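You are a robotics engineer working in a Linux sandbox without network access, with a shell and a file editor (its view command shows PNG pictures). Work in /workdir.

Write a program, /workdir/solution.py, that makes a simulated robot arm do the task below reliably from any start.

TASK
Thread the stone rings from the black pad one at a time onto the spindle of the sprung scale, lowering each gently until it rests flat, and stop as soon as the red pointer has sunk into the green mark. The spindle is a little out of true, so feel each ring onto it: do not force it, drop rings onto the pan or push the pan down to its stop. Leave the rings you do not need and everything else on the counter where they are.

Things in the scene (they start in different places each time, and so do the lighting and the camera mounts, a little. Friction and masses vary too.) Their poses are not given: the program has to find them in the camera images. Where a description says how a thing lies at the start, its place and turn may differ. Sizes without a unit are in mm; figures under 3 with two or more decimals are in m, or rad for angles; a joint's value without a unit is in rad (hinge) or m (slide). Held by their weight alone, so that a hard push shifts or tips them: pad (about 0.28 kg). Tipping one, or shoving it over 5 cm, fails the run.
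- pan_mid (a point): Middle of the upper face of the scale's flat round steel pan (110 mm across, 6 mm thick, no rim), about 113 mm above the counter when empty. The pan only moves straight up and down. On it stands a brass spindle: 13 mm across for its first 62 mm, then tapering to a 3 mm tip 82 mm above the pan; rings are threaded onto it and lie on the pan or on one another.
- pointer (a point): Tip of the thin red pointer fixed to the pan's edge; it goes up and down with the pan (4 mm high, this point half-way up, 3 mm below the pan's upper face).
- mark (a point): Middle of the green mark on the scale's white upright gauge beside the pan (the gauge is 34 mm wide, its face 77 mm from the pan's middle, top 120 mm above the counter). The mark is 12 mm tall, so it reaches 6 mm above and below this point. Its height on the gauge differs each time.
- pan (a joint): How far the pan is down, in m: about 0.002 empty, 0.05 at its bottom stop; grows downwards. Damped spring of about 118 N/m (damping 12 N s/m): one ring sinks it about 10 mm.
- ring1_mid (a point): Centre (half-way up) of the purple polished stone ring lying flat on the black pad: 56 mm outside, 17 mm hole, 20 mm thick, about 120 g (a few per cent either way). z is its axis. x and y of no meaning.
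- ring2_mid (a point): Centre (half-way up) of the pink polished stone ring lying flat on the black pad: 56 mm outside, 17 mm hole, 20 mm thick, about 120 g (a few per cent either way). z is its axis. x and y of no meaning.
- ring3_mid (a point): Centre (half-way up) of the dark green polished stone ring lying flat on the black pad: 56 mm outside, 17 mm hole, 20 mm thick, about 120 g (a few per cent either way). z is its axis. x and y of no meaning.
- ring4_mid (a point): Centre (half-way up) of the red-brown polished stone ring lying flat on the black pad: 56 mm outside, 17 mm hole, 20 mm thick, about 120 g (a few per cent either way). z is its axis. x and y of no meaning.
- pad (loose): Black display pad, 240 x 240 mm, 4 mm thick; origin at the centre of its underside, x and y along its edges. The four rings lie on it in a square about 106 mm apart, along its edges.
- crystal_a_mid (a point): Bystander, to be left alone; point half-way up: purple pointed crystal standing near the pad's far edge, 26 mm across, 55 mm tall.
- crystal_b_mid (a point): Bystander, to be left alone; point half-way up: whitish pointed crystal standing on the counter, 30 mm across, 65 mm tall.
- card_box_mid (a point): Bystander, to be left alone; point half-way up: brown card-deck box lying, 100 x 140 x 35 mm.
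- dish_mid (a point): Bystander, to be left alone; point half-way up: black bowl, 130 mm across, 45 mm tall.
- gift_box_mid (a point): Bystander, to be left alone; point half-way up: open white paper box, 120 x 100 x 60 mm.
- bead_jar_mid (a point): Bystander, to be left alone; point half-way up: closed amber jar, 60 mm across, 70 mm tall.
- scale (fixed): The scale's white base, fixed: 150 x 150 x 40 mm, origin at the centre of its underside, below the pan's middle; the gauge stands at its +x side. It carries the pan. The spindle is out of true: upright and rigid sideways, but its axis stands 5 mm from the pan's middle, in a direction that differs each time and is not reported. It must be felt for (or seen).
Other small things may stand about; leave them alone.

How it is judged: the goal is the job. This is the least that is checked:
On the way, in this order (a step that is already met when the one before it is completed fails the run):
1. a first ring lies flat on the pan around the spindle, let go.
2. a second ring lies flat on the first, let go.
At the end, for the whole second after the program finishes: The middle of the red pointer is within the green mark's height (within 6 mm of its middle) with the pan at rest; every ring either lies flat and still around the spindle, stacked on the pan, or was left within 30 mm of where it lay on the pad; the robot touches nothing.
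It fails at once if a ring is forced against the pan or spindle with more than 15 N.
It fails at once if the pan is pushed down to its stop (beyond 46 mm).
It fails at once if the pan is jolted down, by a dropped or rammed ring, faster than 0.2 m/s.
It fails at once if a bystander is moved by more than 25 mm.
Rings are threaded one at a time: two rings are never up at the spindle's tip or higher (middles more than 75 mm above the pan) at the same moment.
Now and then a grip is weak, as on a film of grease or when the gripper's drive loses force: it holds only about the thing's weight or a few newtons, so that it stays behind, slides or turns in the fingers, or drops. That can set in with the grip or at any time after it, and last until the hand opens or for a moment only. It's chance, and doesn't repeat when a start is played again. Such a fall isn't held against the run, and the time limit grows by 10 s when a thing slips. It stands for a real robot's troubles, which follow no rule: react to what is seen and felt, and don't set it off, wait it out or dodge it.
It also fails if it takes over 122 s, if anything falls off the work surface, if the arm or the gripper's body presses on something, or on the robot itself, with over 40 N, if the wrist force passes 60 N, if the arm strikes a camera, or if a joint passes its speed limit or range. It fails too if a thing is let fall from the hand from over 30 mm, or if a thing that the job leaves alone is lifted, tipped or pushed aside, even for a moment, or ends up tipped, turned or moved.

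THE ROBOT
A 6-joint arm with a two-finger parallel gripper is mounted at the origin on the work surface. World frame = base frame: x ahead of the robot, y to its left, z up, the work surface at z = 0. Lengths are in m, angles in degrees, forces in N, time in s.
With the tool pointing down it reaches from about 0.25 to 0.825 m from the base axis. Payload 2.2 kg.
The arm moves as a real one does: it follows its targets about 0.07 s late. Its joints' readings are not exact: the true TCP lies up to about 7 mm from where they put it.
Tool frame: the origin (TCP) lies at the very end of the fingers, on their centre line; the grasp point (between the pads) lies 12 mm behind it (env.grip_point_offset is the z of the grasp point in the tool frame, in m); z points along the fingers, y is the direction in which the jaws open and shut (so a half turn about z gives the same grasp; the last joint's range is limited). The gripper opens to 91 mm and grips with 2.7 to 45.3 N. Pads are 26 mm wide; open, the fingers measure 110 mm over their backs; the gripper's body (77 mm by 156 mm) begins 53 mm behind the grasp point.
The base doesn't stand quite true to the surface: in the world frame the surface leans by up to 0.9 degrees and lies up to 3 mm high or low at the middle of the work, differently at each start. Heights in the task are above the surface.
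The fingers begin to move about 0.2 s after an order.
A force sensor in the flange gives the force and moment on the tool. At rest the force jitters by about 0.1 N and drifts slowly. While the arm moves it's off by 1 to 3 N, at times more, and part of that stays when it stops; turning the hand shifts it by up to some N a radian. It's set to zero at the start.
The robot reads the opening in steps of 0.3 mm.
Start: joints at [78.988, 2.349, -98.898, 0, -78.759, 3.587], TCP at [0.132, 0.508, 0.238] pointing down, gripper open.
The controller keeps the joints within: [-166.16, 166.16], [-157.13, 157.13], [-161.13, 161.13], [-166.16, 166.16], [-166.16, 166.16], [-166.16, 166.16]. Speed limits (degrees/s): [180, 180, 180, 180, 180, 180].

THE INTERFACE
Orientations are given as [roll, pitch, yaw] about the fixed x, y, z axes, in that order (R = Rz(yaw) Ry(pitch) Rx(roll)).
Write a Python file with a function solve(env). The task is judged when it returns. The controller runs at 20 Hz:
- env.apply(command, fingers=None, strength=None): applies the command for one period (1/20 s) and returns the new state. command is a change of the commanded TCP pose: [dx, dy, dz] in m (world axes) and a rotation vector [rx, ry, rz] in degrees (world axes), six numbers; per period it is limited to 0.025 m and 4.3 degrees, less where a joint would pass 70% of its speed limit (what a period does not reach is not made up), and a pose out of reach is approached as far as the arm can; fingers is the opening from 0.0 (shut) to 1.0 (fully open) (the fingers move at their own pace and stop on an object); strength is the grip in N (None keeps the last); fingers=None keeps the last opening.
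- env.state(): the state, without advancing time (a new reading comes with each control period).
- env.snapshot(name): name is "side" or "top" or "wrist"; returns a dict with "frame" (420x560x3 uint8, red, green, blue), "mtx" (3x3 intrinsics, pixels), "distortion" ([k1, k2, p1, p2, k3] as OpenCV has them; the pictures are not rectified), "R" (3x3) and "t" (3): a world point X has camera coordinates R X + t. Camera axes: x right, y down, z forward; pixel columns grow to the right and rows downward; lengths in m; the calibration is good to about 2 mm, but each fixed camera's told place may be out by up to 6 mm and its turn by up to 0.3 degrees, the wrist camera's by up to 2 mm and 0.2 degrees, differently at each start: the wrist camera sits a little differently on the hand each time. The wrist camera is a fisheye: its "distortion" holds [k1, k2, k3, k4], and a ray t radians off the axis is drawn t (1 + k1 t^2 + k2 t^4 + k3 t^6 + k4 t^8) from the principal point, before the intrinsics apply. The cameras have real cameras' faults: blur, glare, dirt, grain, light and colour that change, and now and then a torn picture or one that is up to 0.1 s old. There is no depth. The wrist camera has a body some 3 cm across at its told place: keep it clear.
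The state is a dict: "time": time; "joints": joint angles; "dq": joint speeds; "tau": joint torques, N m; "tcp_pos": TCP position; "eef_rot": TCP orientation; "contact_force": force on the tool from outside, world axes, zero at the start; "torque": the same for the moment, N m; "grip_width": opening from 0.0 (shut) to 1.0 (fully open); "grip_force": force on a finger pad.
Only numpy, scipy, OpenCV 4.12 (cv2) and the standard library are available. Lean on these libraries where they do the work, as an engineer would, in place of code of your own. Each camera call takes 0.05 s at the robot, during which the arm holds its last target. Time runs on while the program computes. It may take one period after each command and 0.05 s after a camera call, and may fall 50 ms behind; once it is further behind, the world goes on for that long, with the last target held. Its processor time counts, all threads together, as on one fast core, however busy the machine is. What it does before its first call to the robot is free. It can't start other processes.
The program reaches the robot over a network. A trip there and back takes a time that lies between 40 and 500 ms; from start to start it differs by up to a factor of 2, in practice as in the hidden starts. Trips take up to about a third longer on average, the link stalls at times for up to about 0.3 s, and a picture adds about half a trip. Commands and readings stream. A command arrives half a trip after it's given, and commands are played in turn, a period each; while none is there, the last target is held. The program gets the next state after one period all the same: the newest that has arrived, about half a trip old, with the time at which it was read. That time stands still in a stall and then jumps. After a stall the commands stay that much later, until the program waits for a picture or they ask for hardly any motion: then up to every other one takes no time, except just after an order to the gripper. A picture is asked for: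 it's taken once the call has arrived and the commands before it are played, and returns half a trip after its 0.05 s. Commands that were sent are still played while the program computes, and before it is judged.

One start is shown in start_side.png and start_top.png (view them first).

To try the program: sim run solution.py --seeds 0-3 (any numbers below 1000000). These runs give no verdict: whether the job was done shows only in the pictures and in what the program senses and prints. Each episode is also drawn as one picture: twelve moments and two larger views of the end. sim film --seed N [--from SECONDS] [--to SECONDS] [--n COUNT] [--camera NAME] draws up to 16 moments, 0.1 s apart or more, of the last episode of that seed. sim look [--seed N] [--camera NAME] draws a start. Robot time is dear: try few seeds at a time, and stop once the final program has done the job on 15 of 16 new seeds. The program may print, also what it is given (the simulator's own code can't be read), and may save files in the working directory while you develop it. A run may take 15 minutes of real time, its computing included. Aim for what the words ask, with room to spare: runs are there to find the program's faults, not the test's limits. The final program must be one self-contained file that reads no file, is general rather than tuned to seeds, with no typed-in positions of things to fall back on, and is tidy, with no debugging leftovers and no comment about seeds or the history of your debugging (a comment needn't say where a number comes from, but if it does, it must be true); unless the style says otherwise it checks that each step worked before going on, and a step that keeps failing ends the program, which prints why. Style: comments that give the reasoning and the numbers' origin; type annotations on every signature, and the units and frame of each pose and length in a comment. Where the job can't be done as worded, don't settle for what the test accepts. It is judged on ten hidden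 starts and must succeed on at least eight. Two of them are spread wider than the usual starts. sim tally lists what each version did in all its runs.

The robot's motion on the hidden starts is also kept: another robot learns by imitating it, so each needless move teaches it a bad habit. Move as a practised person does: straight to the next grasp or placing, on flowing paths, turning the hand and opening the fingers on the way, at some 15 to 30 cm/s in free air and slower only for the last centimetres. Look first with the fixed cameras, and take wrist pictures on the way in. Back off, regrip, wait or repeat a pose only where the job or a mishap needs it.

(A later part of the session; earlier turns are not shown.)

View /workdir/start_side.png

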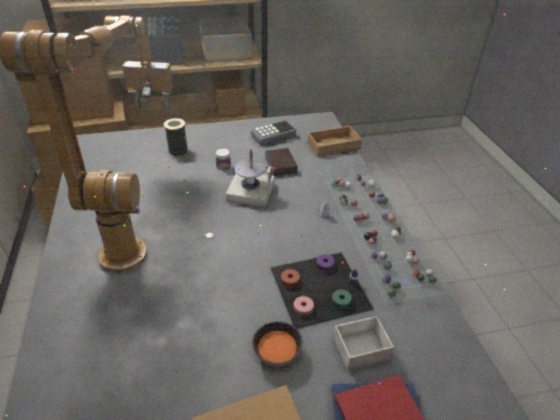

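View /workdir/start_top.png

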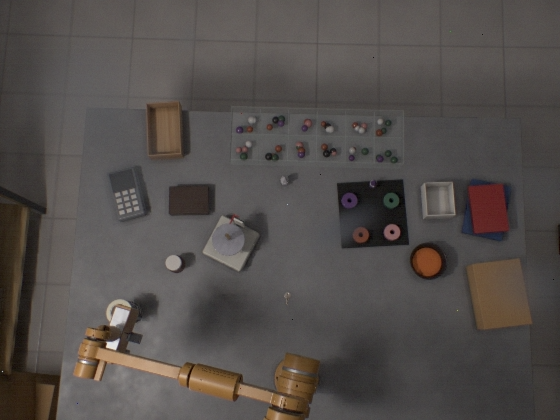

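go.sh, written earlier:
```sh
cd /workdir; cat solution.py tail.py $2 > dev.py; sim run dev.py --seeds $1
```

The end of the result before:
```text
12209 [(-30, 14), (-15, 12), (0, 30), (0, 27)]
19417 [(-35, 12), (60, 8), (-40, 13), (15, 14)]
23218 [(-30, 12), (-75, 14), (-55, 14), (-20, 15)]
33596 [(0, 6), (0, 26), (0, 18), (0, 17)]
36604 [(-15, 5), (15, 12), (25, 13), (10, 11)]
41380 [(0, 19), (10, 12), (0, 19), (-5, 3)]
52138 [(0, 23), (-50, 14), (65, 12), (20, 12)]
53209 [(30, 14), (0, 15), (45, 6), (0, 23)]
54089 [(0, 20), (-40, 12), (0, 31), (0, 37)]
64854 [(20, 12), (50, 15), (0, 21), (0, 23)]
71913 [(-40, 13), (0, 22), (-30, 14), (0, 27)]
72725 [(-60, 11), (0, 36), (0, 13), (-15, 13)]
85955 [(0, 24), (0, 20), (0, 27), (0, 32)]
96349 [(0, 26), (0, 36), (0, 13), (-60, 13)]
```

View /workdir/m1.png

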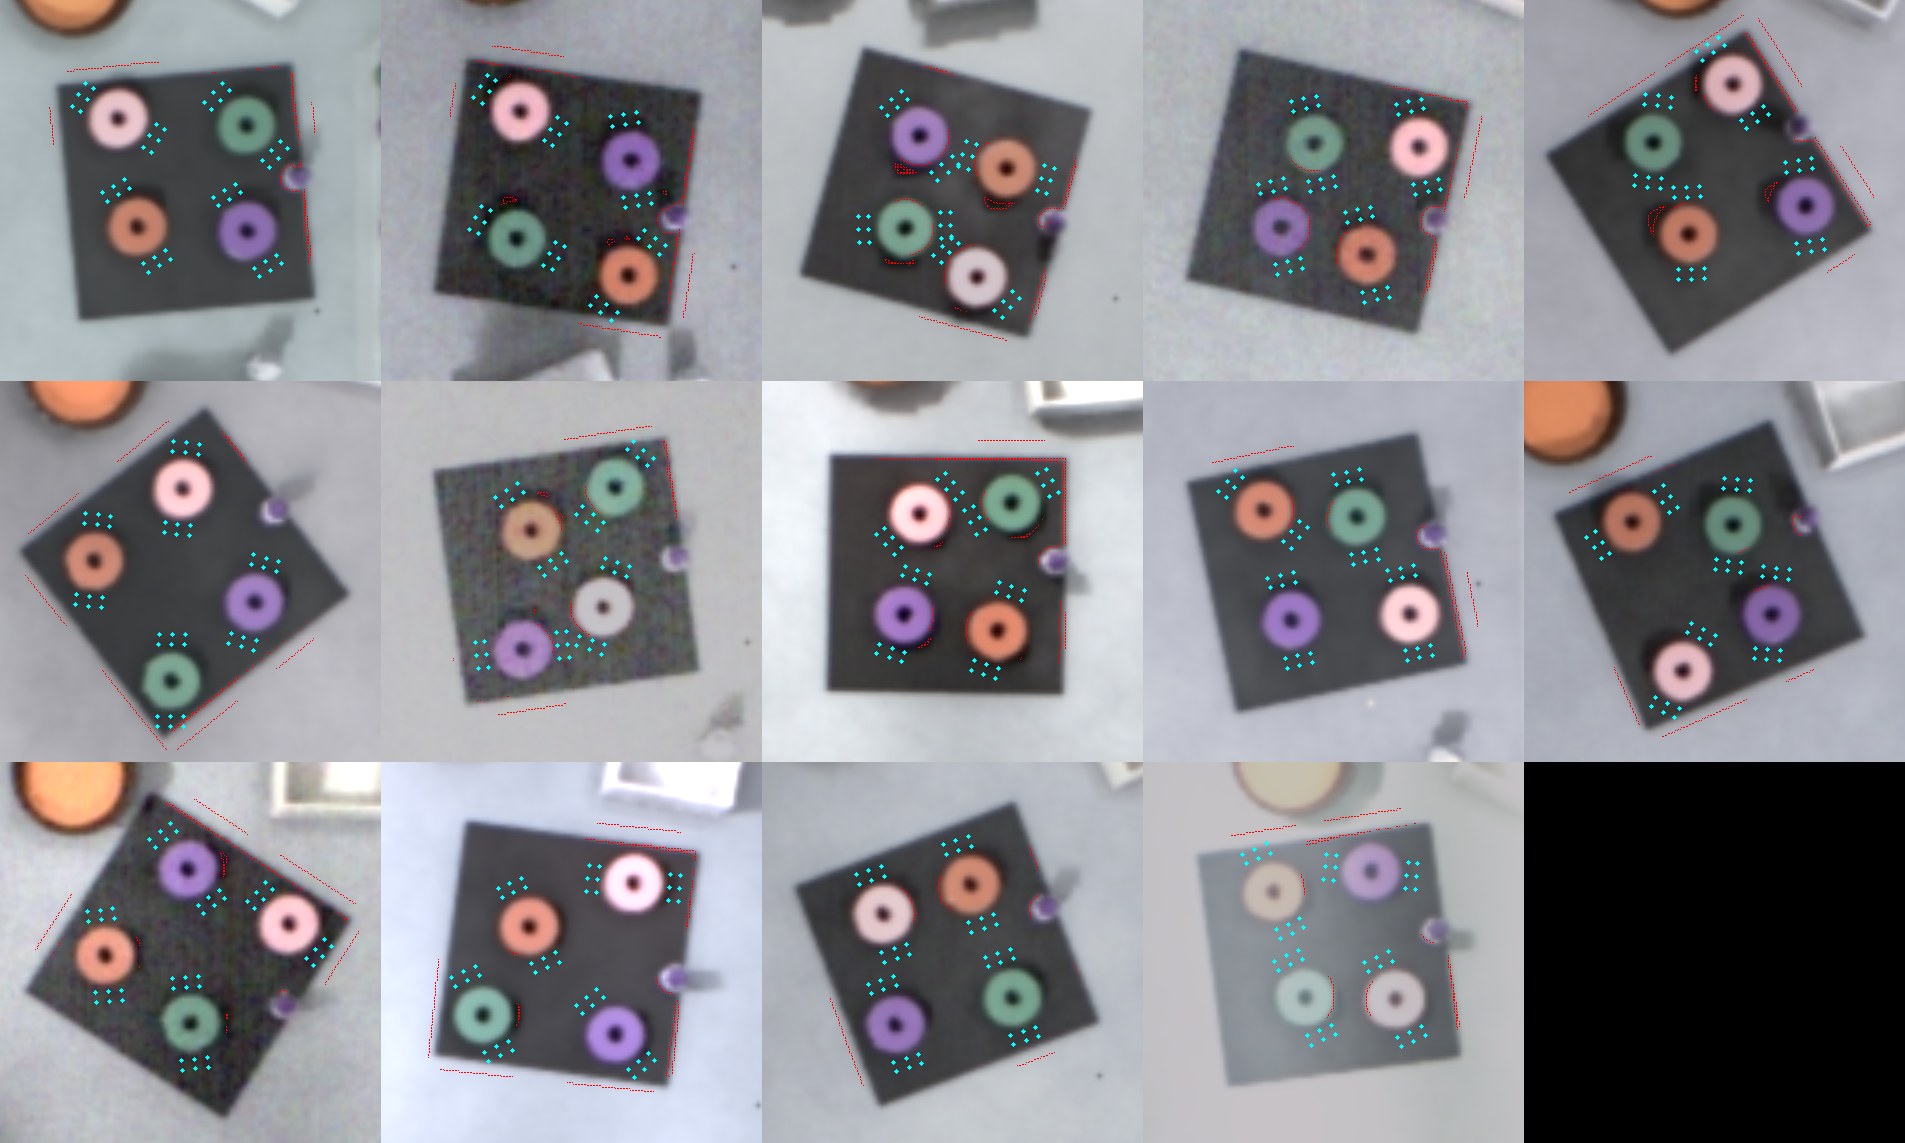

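```bash
cd /workdir && wc -l solution.py && sed -n 1,540p solution.py
```

```bash
cd /workdir && sed -n 541,1100p solution.py
```

```bash
cd /workdir && cat go.sh mishap.py truth.py tail.py ed.py; cat plan.txt; sim tally
```

```text
1162 solution.py
"""Thread stone rings onto the spindle of a sprung scale until its pointer is in the green mark.

The fixed cameras place the rings and the scale roughly. Everything exact comes from fitting the
parts' known outlines in wrist pictures. The spindle and the ring in the hand are measured by the
same camera with the hand turned the same way, so the errors of the camera's mount and of the
joints' readings mostly cancel. The force sensor wanders by about a ring's weight, too much to find
the soft pan by touch, so the height to let go at is computed; sideways, the hand feels the spindle
and gives way to it.

Lengths are in m, angles in rad, forces in N, times in s. Frames:
  world  the robot's base frame;
  scale  origin in the middle of the empty pan's upper face, x towards the gauge, z up;
  tool   origin at the TCP, x towards the wrist camera, y along the jaws, z along the fingers.
"""
from __future__ import annotations

from collections import deque
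from dataclasses import dataclass
from typing import Any, Callable, Sequence

import cv2
import numpy as np
from scipy import linalg, ndimage, signal
from scipy.spatial.transform import Rotation

cv2.setNumThreads(1)        # all threads' time counts, so more of them only add overhead

Array = np.ndarray
Box = tuple[Sequence[float], Sequence[float]]       # centre and half sizes, m

# Sizes from the task description (m).
RING_R, HOLE_R, RING_H = 0.028, 0.0085, 0.020
PAD_HALF, PAD_H = 0.120, 0.004
BASE_HALF, BASE_H = 0.075, 0.040
PAN_R, PAN_TOP = 0.055, 0.113                       # PAN_TOP: the empty pan, above the counter
SPINDLE_R, TIP_R = 0.0065, 0.0015
SHOULDER_H, TIP_H = 0.062, 0.082                    # where the taper starts and ends, above the pan
POINTER_DROP = 0.003                                # the pointer's middle, below the pan's face
MARK_HALF = 0.006
SINK = 0.010                                        # of the pan, per ring
PAN_TRAVEL = 0.044                                  # from empty until it counts as at its stop
FULL_OPENING = 0.091
RING_COUNT, FEWEST_RINGS = 4, 2                     # the task always needs two rings or more

# Sizes measured in pictures (m, scale frame). The pointer is an L that reaches round to the
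# gauge's outer face, where the mark is a raised block; the mark's height is found at run time.
POINTER_ARM: Box = ((0.068, 0.022, -POINTER_DROP), (0.018, 0.002, 0.002))
POINTER_ELBOW: Box = ((0.081, 0.022, -POINTER_DROP), (0.005, 0.002, 0.002))     # the arm's end
POINTER_BAR: Box = ((0.0845, 0.014, -POINTER_DROP), (0.0015, 0.010, 0.002))
MARK_BOX: Box = ((0.0776, -0.0026, 0.0), (0.0027, 0.015, MARK_HALF))
COLLAR_R = 0.030            # black disc on the base, under the pan
RIM_R = 0.02745             # a ring's outline: facets and a bevel make it less than RING_R


class Failure(Exception):
    """A step cannot be done; the message says why."""


def turn(yaw: float) -> Array:
    """3x3 rotation by yaw (rad) about the z axis."""
    return cv2.Rodrigues(np.array([0.0, 0.0, yaw]))[0]


def tilted(tilt: Array) -> Array:
    """3x3 rotation for a tilt (rad) about the world x and y axes."""
    return cv2.Rodrigues(np.array([tilt[0], tilt[1], 0.0]))[0]


def circle(count: int) -> Array:
    """count x 2 unit vectors, evenly spaced."""
    angles = np.linspace(0, 2 * np.pi, count, endpoint=False)
    return np.c_[np.cos(angles), np.sin(angles)]


# ===================================== Pictures =====================================

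BODY_ROW = 322      # from about this row down, the gripper's body fills the wrist picture


@dataclass
class Grid:
    """A level raster (world xy, m): columns run along x, rows along y."""
    low: Array
    high: Array
    step: float

    @property
    def size(self) -> tuple[int, int]:
        """Number of columns and of rows."""
        columns, rows = np.round((self.high - self.low) / self.step).astype(int) + 1
        return int(columns), int(rows)

    def place(self, row: float, column: float) -> Array:
        """World xy (m) of a cell."""
        return self.low + self.step * np.array([column, row])

    def places(self) -> Array:
        """World xy (m) of all cells, (rows, columns, 2)."""
        return self.low + self.step * np.dstack(np.meshgrid(*map(np.arange, self.size)))

    def cell(self, xy: Array) -> Array:
        """(column, row) of world xy (m)."""
        return (xy - self.low) / self.step


def around(point: Array, half: float, step: float) -> Grid:
    """A square raster reaching half (m) either way from a world point (m)."""
    return Grid(point[:2] - half, point[:2] + half, step)


class View:
    """One picture with its calibration."""

    def __init__(self, shot: dict[str, Any]) -> None:
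        self.mtx = np.asarray(shot["mtx"], float)
        self.distortion = np.asarray(shot["distortion"], float)
        self.rot = np.asarray(shot["R"], float)         # world -> camera
        self.shift = np.asarray(shot["t"], float)       # m, camera frame
        self.eye = -self.rot.T @ self.shift             # m, world frame
        self.model = cv2.fisheye if len(self.distortion) == 4 else cv2
        self.rgb = cv2.GaussianBlur(np.asarray(shot["frame"], np.float32), (0, 0), 0.6)
        # The scene is mostly grey, so its median hue is the light's colour cast. Take that out
        # and bring the counter to mid grey, so that thresholds hold from dusk to glare.
        scene = self.rgb[:BODY_ROW:4, ::4].reshape(-1, 3) + 1
        self.rgb /= np.median(scene / scene[:, 1:2], axis=0)
        self.rgb *= 128 / max(float(np.percentile(scene[:, 1], 75)), 8.0)

    def project(self, points: Array) -> Array:
        """Pixels (..., 2) of world points (..., 3) in m."""
        local = (points.reshape(-1, 3) @ self.rot.T + self.shift).reshape(-1, 1, 3)
        pixels, _ = self.model.projectPoints(local, np.zeros(3), np.zeros(3), self.mtx,
                                             self.distortion)
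        return pixels.reshape(points.shape[:-1] + (2,))

    def at_height(self, point: Array, z: float) -> Array:
        """The world point (m) at height z (m) on the line of sight to point (world, m)."""
        return self.eye + (point - self.eye) * (z - self.eye[2]) / (point[2] - self.eye[2])

    def flatten(self, image: Array, grid: Grid, z: float) -> Array:
        """The image as from straight above, true to size for things at world height z (m)."""
        plane = np.array([[grid.step, 0, grid.low[0]], [0, grid.step, grid.low[1]], [0, 0, z]])
        to_camera = self.rot @ plane + np.outer(self.shift, [0, 0, 1])
        maps = self.model.initUndistortRectifyMap(self.mtx, self.distortion,
                                                  np.linalg.inv(to_camera), np.eye(3),
                                                  grid.size, cv2.CV_32FC1)
        return cv2.remap(image, *maps, cv2.INTER_LINEAR, borderMode=cv2.BORDER_REPLICATE)

    def tint(self, colour: str) -> Array:
        """How red, green or yellow each pixel is; about 0 for greys and for other colours."""
        red, green, blue = cv2.split(self.rgb)
        excess = {"red": red - np.maximum(green, blue),
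                  "green": green - np.maximum(red, blue),
                  "yellow": (red + green) / 2 - blue}[colour]
        return np.maximum(excess, -4) / (cv2.blur(red + green + blue, (9, 9)) / 3 + 40)


def sample(image: Array, pixels: Array) -> Array:
    """Bilinear samples of an image at pixels (a, b, 2)."""
    return cv2.remap(image, pixels.astype(np.float32), None, cv2.INTER_LINEAR,
                     borderMode=cv2.BORDER_REPLICATE)


def thin_things(tint: Array, width: int, limit: float) -> Array:
    """The part of a tint image narrower than width pixels, scaled to reach 1 at limit."""
    return np.clip(cv2.morphologyEx(tint, cv2.MORPH_TOPHAT, np.ones((width, width))) / limit, 0, 1)


def edge_field(image: Array) -> Array:
    """Edge directions of a colour image as doubled-angle vectors (rows, columns, 2).

    Their length is near 1 for every edge clear of the grain, so that a faint outline in a
    washed-out picture counts as much as a strong one.
    """
    smooth = cv2.GaussianBlur(image, (0, 0), 0.8)
    dx, dy = cv2.Sobel(smooth, -1, 1, 0), cv2.Sobel(smooth, -1, 0, 1)
    power = (dx * dx + dy * dy).sum(2)
    grain = 4 * float(np.median(power)) + 30
    doubled = np.dstack([(dx * dx - dy * dy).sum(2), 2 * (dx * dy).sum(2)])
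    return doubled / (power + grain)[..., None]


def mean_at(image: Array, offsets: Array, step: float, weights: Array | float = 1.0) -> Array:
    """For every cell of a raster (step in m), the weighted mean at offsets (n, 2; m) from it."""
    cells = np.round(offsets / step).astype(int)
    reach = int(np.abs(cells).max())
    kernel = np.zeros((2 * reach + 1, 2 * reach + 1), np.float32)
    np.add.at(kernel, (cells[:, 1] + reach, cells[:, 0] + reach), weights / len(cells))
    return cv2.filter2D(image, -1, kernel, borderType=cv2.BORDER_REPLICATE)


def outline_score(edges: Array, offsets: Array, normals: Array, step: float) -> Array:
    """How well (up to 1) an outline, offsets (m) with unit normals, fits at every cell."""
    doubled = normals[:, 0] ** 2 - normals[:, 1] ** 2, 2 * normals[:, 0] * normals[:, 1]
    return sum(mean_at(channel, offsets, step, weights)
               for channel, weights in zip(cv2.split(edges), doubled))


def square(half: float, yaw: float) -> tuple[Array, Array]:
    """Outline (m from the centre, world axes) and normals of a square turned by yaw (rad)."""
    normals = np.repeat(circle(4), 30, axis=0) @ turn(yaw)[:2, :2].T
    along = np.tile(np.linspace(-0.9, 0.9, 30), 4)[:, None] * normals[:, ::-1] * [-1, 1]
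    return half * (normals + along), normals


def pointer_line(yaw: float) -> Array:
    """Points along the pointer's L (m from the pan's middle, world axes) at a yaw (rad)."""
    arm_y, bar_x = POINTER_ARM[0][1], POINTER_BAR[0][0]
    arm = np.linspace((PAN_R, arm_y), (bar_x, arm_y), 16)
    bar = np.linspace((bar_x, arm_y), (bar_x, POINTER_BAR[0][1] - POINTER_BAR[1][1]), 10)
    return np.vstack([arm, bar]) @ turn(yaw)[:2, :2].T


def peak(score: Array) -> tuple[int, ...]:
    """Index of the highest score."""
    return tuple(int(i) for i in np.unravel_index(np.argmax(score), score.shape))


def peaks(score: Array, count: int, apart: int) -> list[tuple[int, ...]]:
    """(row, column) of the count best cells that lie at least `apart` cells from each other."""
    score, found = score.copy(), []
    for _ in range(count):
        found.append(peak(score))
        cv2.circle(score, found[-1][::-1], apart, float(score.min()), -1)
    return found


# ================================ Finding things roughly ================================

# The counter in front of the robot, as far as the arm reaches (world xy, m).
COUNTER_LOW, COUNTER_HIGH = np.array([0.18, -0.66]), np.array([0.90, 0.66])


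@dataclass
class Pad:
    """The black pad, as the top camera has it."""
    middle: Array   # world xy, m
    yaw: float      # rad

    def inset(self, grid: Grid) -> Array:
        """How far (m) each cell lies inside the pad's edge; negative outside."""
        return PAD_HALF - np.abs((grid.places() - self.middle) @ turn(self.yaw)[:2, :2]).max(2)


def ring_score(view: View, grid: Grid, z: float) -> Array:
    """How much each cell looks like the middle of a ring's upper face at world height z (m).

    A ring in full view scores over 0.9, a disc of its size without a hole 0.67, the rest about 0.3.
    """
    edges, ring = edge_field(view.flatten(view.rgb, grid, z)), circle(72)
    return (2 * outline_score(edges, RING_R * ring, ring, grid.step)
            + outline_score(edges, HOLE_R * ring, ring, grid.step)) / 3


def locate_rings(top: View) -> list[Array]:
    """Middles of the four rings' upper faces (world, m, good to about 20 mm)."""
    z, counter = PAD_H + RING_H, Grid(COUNTER_LOW, COUNTER_HIGH, 0.002)
    clearest = counter.place(*peak(ring_score(top, counter, z)))
    grid = around(clearest, 2 * PAD_HALF, 0.0015)       # the others share its pad
    score = ring_score(top, grid, z)
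    found = peaks(score, RING_COUNT, int(1.8 * RING_R / grid.step))
    if score[found[-1]] < 0.5:
        raise Failure("fewer than four rings are to be seen")
    return [np.r_[grid.place(*cell), z] for cell in found]


def locate_pad(top: View, rings: Sequence[Array]) -> Pad:
    """The square of the pad's size round the rings (world, m)."""
    grid = around(np.mean(rings, axis=0), 0.21, 0.003)
    edges, yaws = edge_field(top.flatten(top.rgb, grid, PAD_H)), np.radians(np.arange(0, 90, 3))
    scores = np.array([outline_score(edges, *square(PAD_HALF, yaw), grid.step) for yaw in yaws])
    best, row, column = peak(scores)
    return Pad(grid.place(row, column), float(yaws[best]))


def locate_scale(top: View, side: View, pad: Pad) -> tuple[Array, float]:
    """The pan's middle (world xy, m, good to about 20 mm) and the scale's yaw (rad).

    Outlines and colours vote, in both cameras, since glare or dusk can hide any one of them.
    """
    grid, ring = Grid(COUNTER_LOW, COUNTER_HIGH, 0.003), circle(90)     # a cell is about a pixel
    step = grid.step
    cues = []
    for view in (top, side):
        brass = thin_things(view.tint("yellow"), 9, 0.15)
        spindle = np.mean([view.flatten(brass, grid, PAN_TOP + height)
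                           for height in np.linspace(0.01, 0.07, 5)], axis=0)
        pan = edge_field(view.flatten(view.rgb, grid, PAN_TOP))
        base = edge_field(view.flatten(view.rgb, grid, BASE_H))
        red = view.flatten(thin_things(view.tint("red"), 7, 0.12), grid, PAN_TOP - POINTER_DROP)
        round_parts = (outline_score(pan, PAN_R * ring, ring, step)
                       + 0.6 * cv2.dilate(spindle, np.ones((3, 3))))
        if view is side:        # from above, the pan hides the collar
            round_parts += outline_score(base, COLLAR_R * ring, ring, step)
        cues.append((round_parts, base, red))

    def tally(votes: Sequence[Array]) -> Array:
        """Sum of both cameras' votes, whose calibrations may disagree by some 12 mm (4 cells)."""
        return sum(cv2.dilate(vote, np.ones((9, 9))) + 0.2 * vote for vote in votes)

    # The round parts name a few candidates; the square base and the pointer decide and give yaw.
    off_pad = pad.inset(grid) < -BASE_HALF / 2
    results = []
    for row, column in peaks(tally([cue[0] for cue in cues]) * off_pad, 3, 20):
        first = max(row - 40, 0), max(column - 40, 0)
        crop = np.s_[first[0]:row + 41, first[1]:column + 41]
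        for yaw in np.radians(np.arange(-72, 73, 6)):
            total = tally([parts[crop] + outline_score(base[crop], *square(BASE_HALF, yaw), step)
                           + mean_at(red[crop], pointer_line(yaw), step)
                           for parts, base, red in cues])
            cell = peak(total)
            results.append((total[cell], grid.place(*np.add(first, cell)), float(yaw)))
    score, middle, yaw = max(results, key=lambda result: result[0])
    if score < 3.0:     # the scale scores 4 to 7, other things about 3
        raise Failure("the scale is not to be seen")
    return middle, yaw


# ========================== Fitting outlines in wrist pictures ==========================

Pose = tuple[Array, Array]      # body -> world: 3x3 rotation, and origin in m
# Points of an outline (body frame, m) and its outward unit normals in the picture.
Outline = Callable[[View, Pose], tuple[Array, Array]]


@dataclass
class Estimate:
    """Parameters with their covariance."""
    mean: Array
    cov: Array


@dataclass
class Part:
    """Something to fit: how the parameters place it, its outline, and the image that shows it."""
    place: Callable[[Array], Pose]
    outline: Outline
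    image: Array                    # a tint that falls off outwards, or colours with any edge
    hidden: Array | None = None     # image that is 1 where something covers the part


def seen(view: View, poses: Sequence[Pose], points: Array) -> Array:
    """Pixels (poses, points, 2) of a body's points (body frame, m) in each of the poses."""
    return view.project(np.array([points @ rot.T + origin for rot, origin in poses]))


def hull_outline(corners: Array) -> Outline:
    """The outline of the convex body with these corners (body frame, m)."""
    def outline(view: View, pose: Pose) -> tuple[Array, Array]:
        pixels = seen(view, [pose], corners)[0]
        order = cv2.convexHull(pixels.astype(np.float32), returnPoints=False).ravel()
        loop = np.r_[order, order[0]]
        sides = np.diff(pixels[loop], axis=0)
        lengths = np.r_[0, np.cumsum(np.linalg.norm(sides, axis=1))]
        stations = np.arange(0.5, lengths[-1], 1.5)     # pixels along the outline
        points = np.column_stack([np.interp(stations, lengths, axis) for axis in corners[loop].T])
        along = sides[np.searchsorted(lengths, stations) - 1]
        return points, along[:, ::-1] * [1, -1] / np.linalg.norm(along, axis=1, keepdims=True)
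    return outline


def box_outline(box: Box) -> Outline:
    """The outline of a box (body frame, m)."""
    signs = 2 * np.array(list(np.ndindex(2, 2, 2))) - 1
    return hull_outline(np.array(box[0]) + np.array(box[1]) * signs)


def ring_outline(view: View, pose: Pose) -> tuple[Array, Array]:
    """The visible rims of a ring whose body frame has its origin in the upper face's middle."""
    eye = (view.eye - pose[1]) @ pose[0]        # m, body frame
    points, outward = [], []
    for radius, sign, count in ((RIM_R, 1, 96), (HOLE_R, -1, 48)):
        ring = np.c_[circle(count), np.zeros(count)]
        # Apparent width (m) of the wall below each rim point; negative where it faces away.
        wall = sign * (ring @ eye - radius) * RING_H / (eye[2] + RING_H)
        lower = radius * ring - [0, 0, RING_H]
        through = lower + (eye - lower) * RING_H / (eye[2] + RING_H)
        in_sight = (sign > 0) | (np.linalg.norm(through[:, :2], axis=1) < HOLE_R - 0.001)
        # A wall under 2 mm wide blurs into one edge with its rim, so neither is used.
        upper_ok, lower_ok = (wall < 0.0003) | (wall > 0.002), (wall > 0.002) & in_sight
        points += [radius * ring[upper_ok], lower[lower_ok]]
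        outward += [sign * ring[upper_ok], sign * ring[lower_ok]]
    rims = np.vstack(points)
    onward = rims + 1e-4 * np.cross(np.vstack(outward), [0, 0, 1])
    along = seen(view, [pose], onward)[0] - seen(view, [pose], rims)[0]
    return rims, along[:, ::-1] * [1, -1] / np.linalg.norm(along, axis=1, keepdims=True)


def faintest_edge(image: Array) -> float:
    """The least slope (per pixel) that stands clear of an image's grain and soft shading."""
    slopes = np.abs(image[:BODY_ROW:5, 2::5] - image[:BODY_ROW:5, :-2:5]) / 2
    if image.ndim == 3:
        return 2.0 + 3 * float(np.median(np.linalg.norm(slopes, axis=2)))
    return 0.004 + 4 * float(np.median(slopes))


def find_edges(image: Array, pixels: Array, normals: Array, reach: float) -> tuple[Array, Array]:
    """Distance (pixels, along each normal) to the best edge within reach, and its weight 0..1."""
    steps = np.arange(-reach - 1.5, reach + 1.6, 0.25)
    profile = sample(image, pixels[:, None] + steps[:, None] * normals[:, None])
    slope = ndimage.gaussian_filter1d(profile, 2.0, axis=1, order=1, mode="nearest") / 0.25
    strength = np.linalg.norm(slope, axis=2) if slope.ndim == 3 else np.maximum(-slope, 0)
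    crest = (strength == ndimage.maximum_filter1d(strength, 5, axis=1)) & (np.abs(steps) <= reach)
    strength = strength * crest
    best = np.argmax(strength * np.exp(-0.5 * (steps / reach) ** 2), axis=1)
    found = strength[np.arange(len(best)), best]
    full = max(0.6 * float(np.median(found)), faintest_edge(image))     # strength for full weight
    return steps[best], np.clip(found / full, 0, 1) ** 2


def fit(view: View, parts: Sequence[Part], prior: Estimate, start: Array,
        drift: float = 0.0) -> tuple[Estimate, list[float]]:
    """Update an estimate from one picture; also gives the share of each outline that fits.

    Two kinds of nuisance are fitted along and dropped: a shift of the camera by about drift (m)
    from where the joints' readings put it, and for each part a swelling (pixels), since glare and
    blur make things look fatter or thinner all round.
    """
    size = len(start)
    nuisance = np.r_[np.full(3, drift + 1e-6), np.full(len(parts), 0.7)]
    stiffness = np.linalg.inv(linalg.block_diag(prior.cov, np.diag(nuisance ** 2)))
    centre, values = np.r_[prior.mean, 0 * nuisance], np.r_[start, 0 * nuisance]

    def pose_of(part: Part, guess: Array) -> Pose:
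        rot, origin = part.place(guess[:size])
        return rot, origin + guess[size:size + 3]

    for reach in (5.0, 3.0, 2.0, 2.0):      # pixels
        found = []
        for swell, part in enumerate(parts, start=size + 3):
            points, normals = part.outline(view, pose_of(part, values))
            guesses = np.vstack([values, values + 1e-5 * np.eye(size + 3, len(values))])
            pixels = seen(view, [pose_of(part, guess) for guess in guesses], points)
            slopes = np.zeros((len(points), len(values)))
            slopes[:, :size + 3] = ((pixels[1:] - pixels[0]) * normals).sum(2).T / 1e-5
            slopes[:, swell] = 1
            gaps, weights = find_edges(part.image, pixels[0] + values[swell] * normals, normals,
                                       reach)
            shown = ((pixels[0] > 4) & (pixels[0] < [part.image.shape[1] - 5, BODY_ROW])).all(1)
            if part.hidden is not None:
                shown &= sample(part.hidden, pixels[:1])[0] < 0.5
            found.append((slopes[shown], gaps[shown], weights[shown]))
        slopes, gaps, weights = map(np.concatenate, zip(*found))
        change = np.zeros(len(values))
        for _ in range(8):      # least squares, reweighted (Cauchy) against reflections and dirt
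            trust = weights / (1 + ((gaps - slopes @ change) / (reach / 3)) ** 2)
            information = slopes.T @ (trust[:, None] * slopes) + stiffness
            change = np.linalg.solve(information,
                                     slopes.T @ (trust * gaps) + stiffness @ (centre - values))
        values = values + change
    shares = [np.sum((weights > 0.3) & (np.abs(gaps - slopes @ change) < 1)) / max(len(gaps), 20)
              for slopes, gaps, weights in found]
    return Estimate(values[:size], np.linalg.inv(information)[:size, :size]), shares


def scan(view: View, parts: Sequence[Part], values: Array, which: int | slice,
         options: Array) -> Array:
    """values, with values[which] set to the option that best lays the parts on their edges."""
    trials = np.tile(values, (len(options), 1))
    trials[:, which] = options
    score = np.zeros(len(options))
    for part in parts:
        points, normals = (item[::2] for item in part.outline(view, part.place(values)))
        pixels = seen(view, [part.place(trial) for trial in trials], points)
        inside, outside = (sample(part.image, pixels + side * normals) for side in (-1.5, 1.5))
        step = np.linalg.norm(inside - outside, axis=2) if inside.ndim == 3 else inside - outside
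        # An edge counts by how far the options move it, and many faint ones beat a few strong.
        score += np.average(np.sign(step) * np.sqrt(np.abs(step)), axis=1,
                            weights=(pixels * normals).sum(2).var(0) + 1e-9)
    return trials[np.argmax(score)]


def ring_part(view: View) -> Part:
    """A ring, placed by its upper face's middle (world, m) and its tilt about x and y (rad)."""
    return Part(lambda pose: (tilted(pose[3:]), pose[:3]), ring_outline, view.rgb)


def measure_lying_ring(view: View, guess: Array) -> Array | None:
    """Middle of the upper face (world, m) of the ring lying within 35 mm of guess, or None.

    The ring's apparent size and guess's height are each good to 2 or 3 mm, so both count.
    """
    grid = around(guess, 0.07, 0.001)
    score = ring_score(view, grid, guess[2])[35:-35, 35:-35]
    start = np.r_[grid.place(*np.add(peak(score), 35)), guess[2], 0, 0]
    prior = Estimate(start, np.diag(np.square([0.01, 0.01, 0.005, 0.01, 0.01])))
    estimate, shares = fit(view, [ring_part(view)], prior, start)
    if score.max() < 0.5 or shares[0] < 0.4:
        return None
    return view.at_height(estimate.mean[:3], 0.6 * estimate.mean[2] + 0.4 * guess[2])


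def measure_held_ring(view: View, guess: Array, yaw: float) -> Array | None:
    """Pose (as in ring_part) of the ring in a hand at yaw (rad), or None.

    guess (world, m) is where its upper face is after a sound grip. After a weak one it may have
    slid down, or turned about the line between the pads; such a pose must fit clearly better.
    """
    part, (ahead, jaws, up) = ring_part(view), turn(yaw).T
    sound = np.r_[guess, 0, 0]
    slips = np.array([np.r_[guess + shift * ahead - slide * up
                            + RING_H / 2 * (tilted(angle * jaws) @ up - up), angle * jaws[:2]]
                      for shift in np.arange(-0.006, 0.0061, 0.0015)
                      for slide in np.arange(-0.004, 0.013, 0.002)
                      for angle in np.radians(np.arange(-16, 17, 8))])
    square_on = np.diag(np.square([0.004] * 3 + [0.004] * 2))       # m, rad
    free_to_turn = square_on + linalg.block_diag(np.zeros((3, 3)), np.outer(jaws, jaws)[:2, :2] / 100)
    best, (share,) = fit(view, [part], Estimate(sound, square_on), sound)
    start = scan(view, [part], sound, slice(5), slips)
    other, (other_share,) = fit(view, [part], Estimate(start, free_to_turn), start)
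    apart = np.abs(other.mean - best.mean) > [0.002] * 3 + [0.05] * 2
    if apart.any() and other_share > share + 0.05:
        best, share = other, other_share
    return best.mean if share > 0.35 else None


@dataclass
class Reading:
    """One picture's reading of the gauge (m)."""
    sunk: float     # of the pan, below its empty height
    gap: float      # of the pointer's middle, above the mark's middle
    error: float    # standard error of gap


class Scale:
    """What is known of the scale, in the world frame as the arm's readings have it."""

    # The parameters: the scale frame's origin (world, m), tilt and yaw (rad); then, in the scale
    # frame (m), the spindle's foot, the mark's height and how far the pan has sunk.
    PAN, TILT, YAW, FOOT, MARK, SUNK = slice(0, 3), slice(3, 5), 5, slice(6, 8), 8, 9

    def __init__(self, middle: Array, yaw: float) -> None:
        """middle (world xy, m) and yaw (rad) are the fixed cameras' estimates."""
        self.rough = np.r_[middle, PAN_TOP, 0, 0, yaw, 0, 0, -2.5 * SINK - POINTER_DROP, 0]
        spread = [0.03, 0.03, 0.005, 0.007, 0.007, 0.2, 0.004, 0.004, 0.02, 1e-5]
        self.known = Estimate(self.rough.copy(), np.diag(np.square(spread)))

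    @property
    def yaw(self) -> float:
        """Direction (world, rad) from the pan to the gauge."""
        return float(self.known.mean[self.YAW])
```

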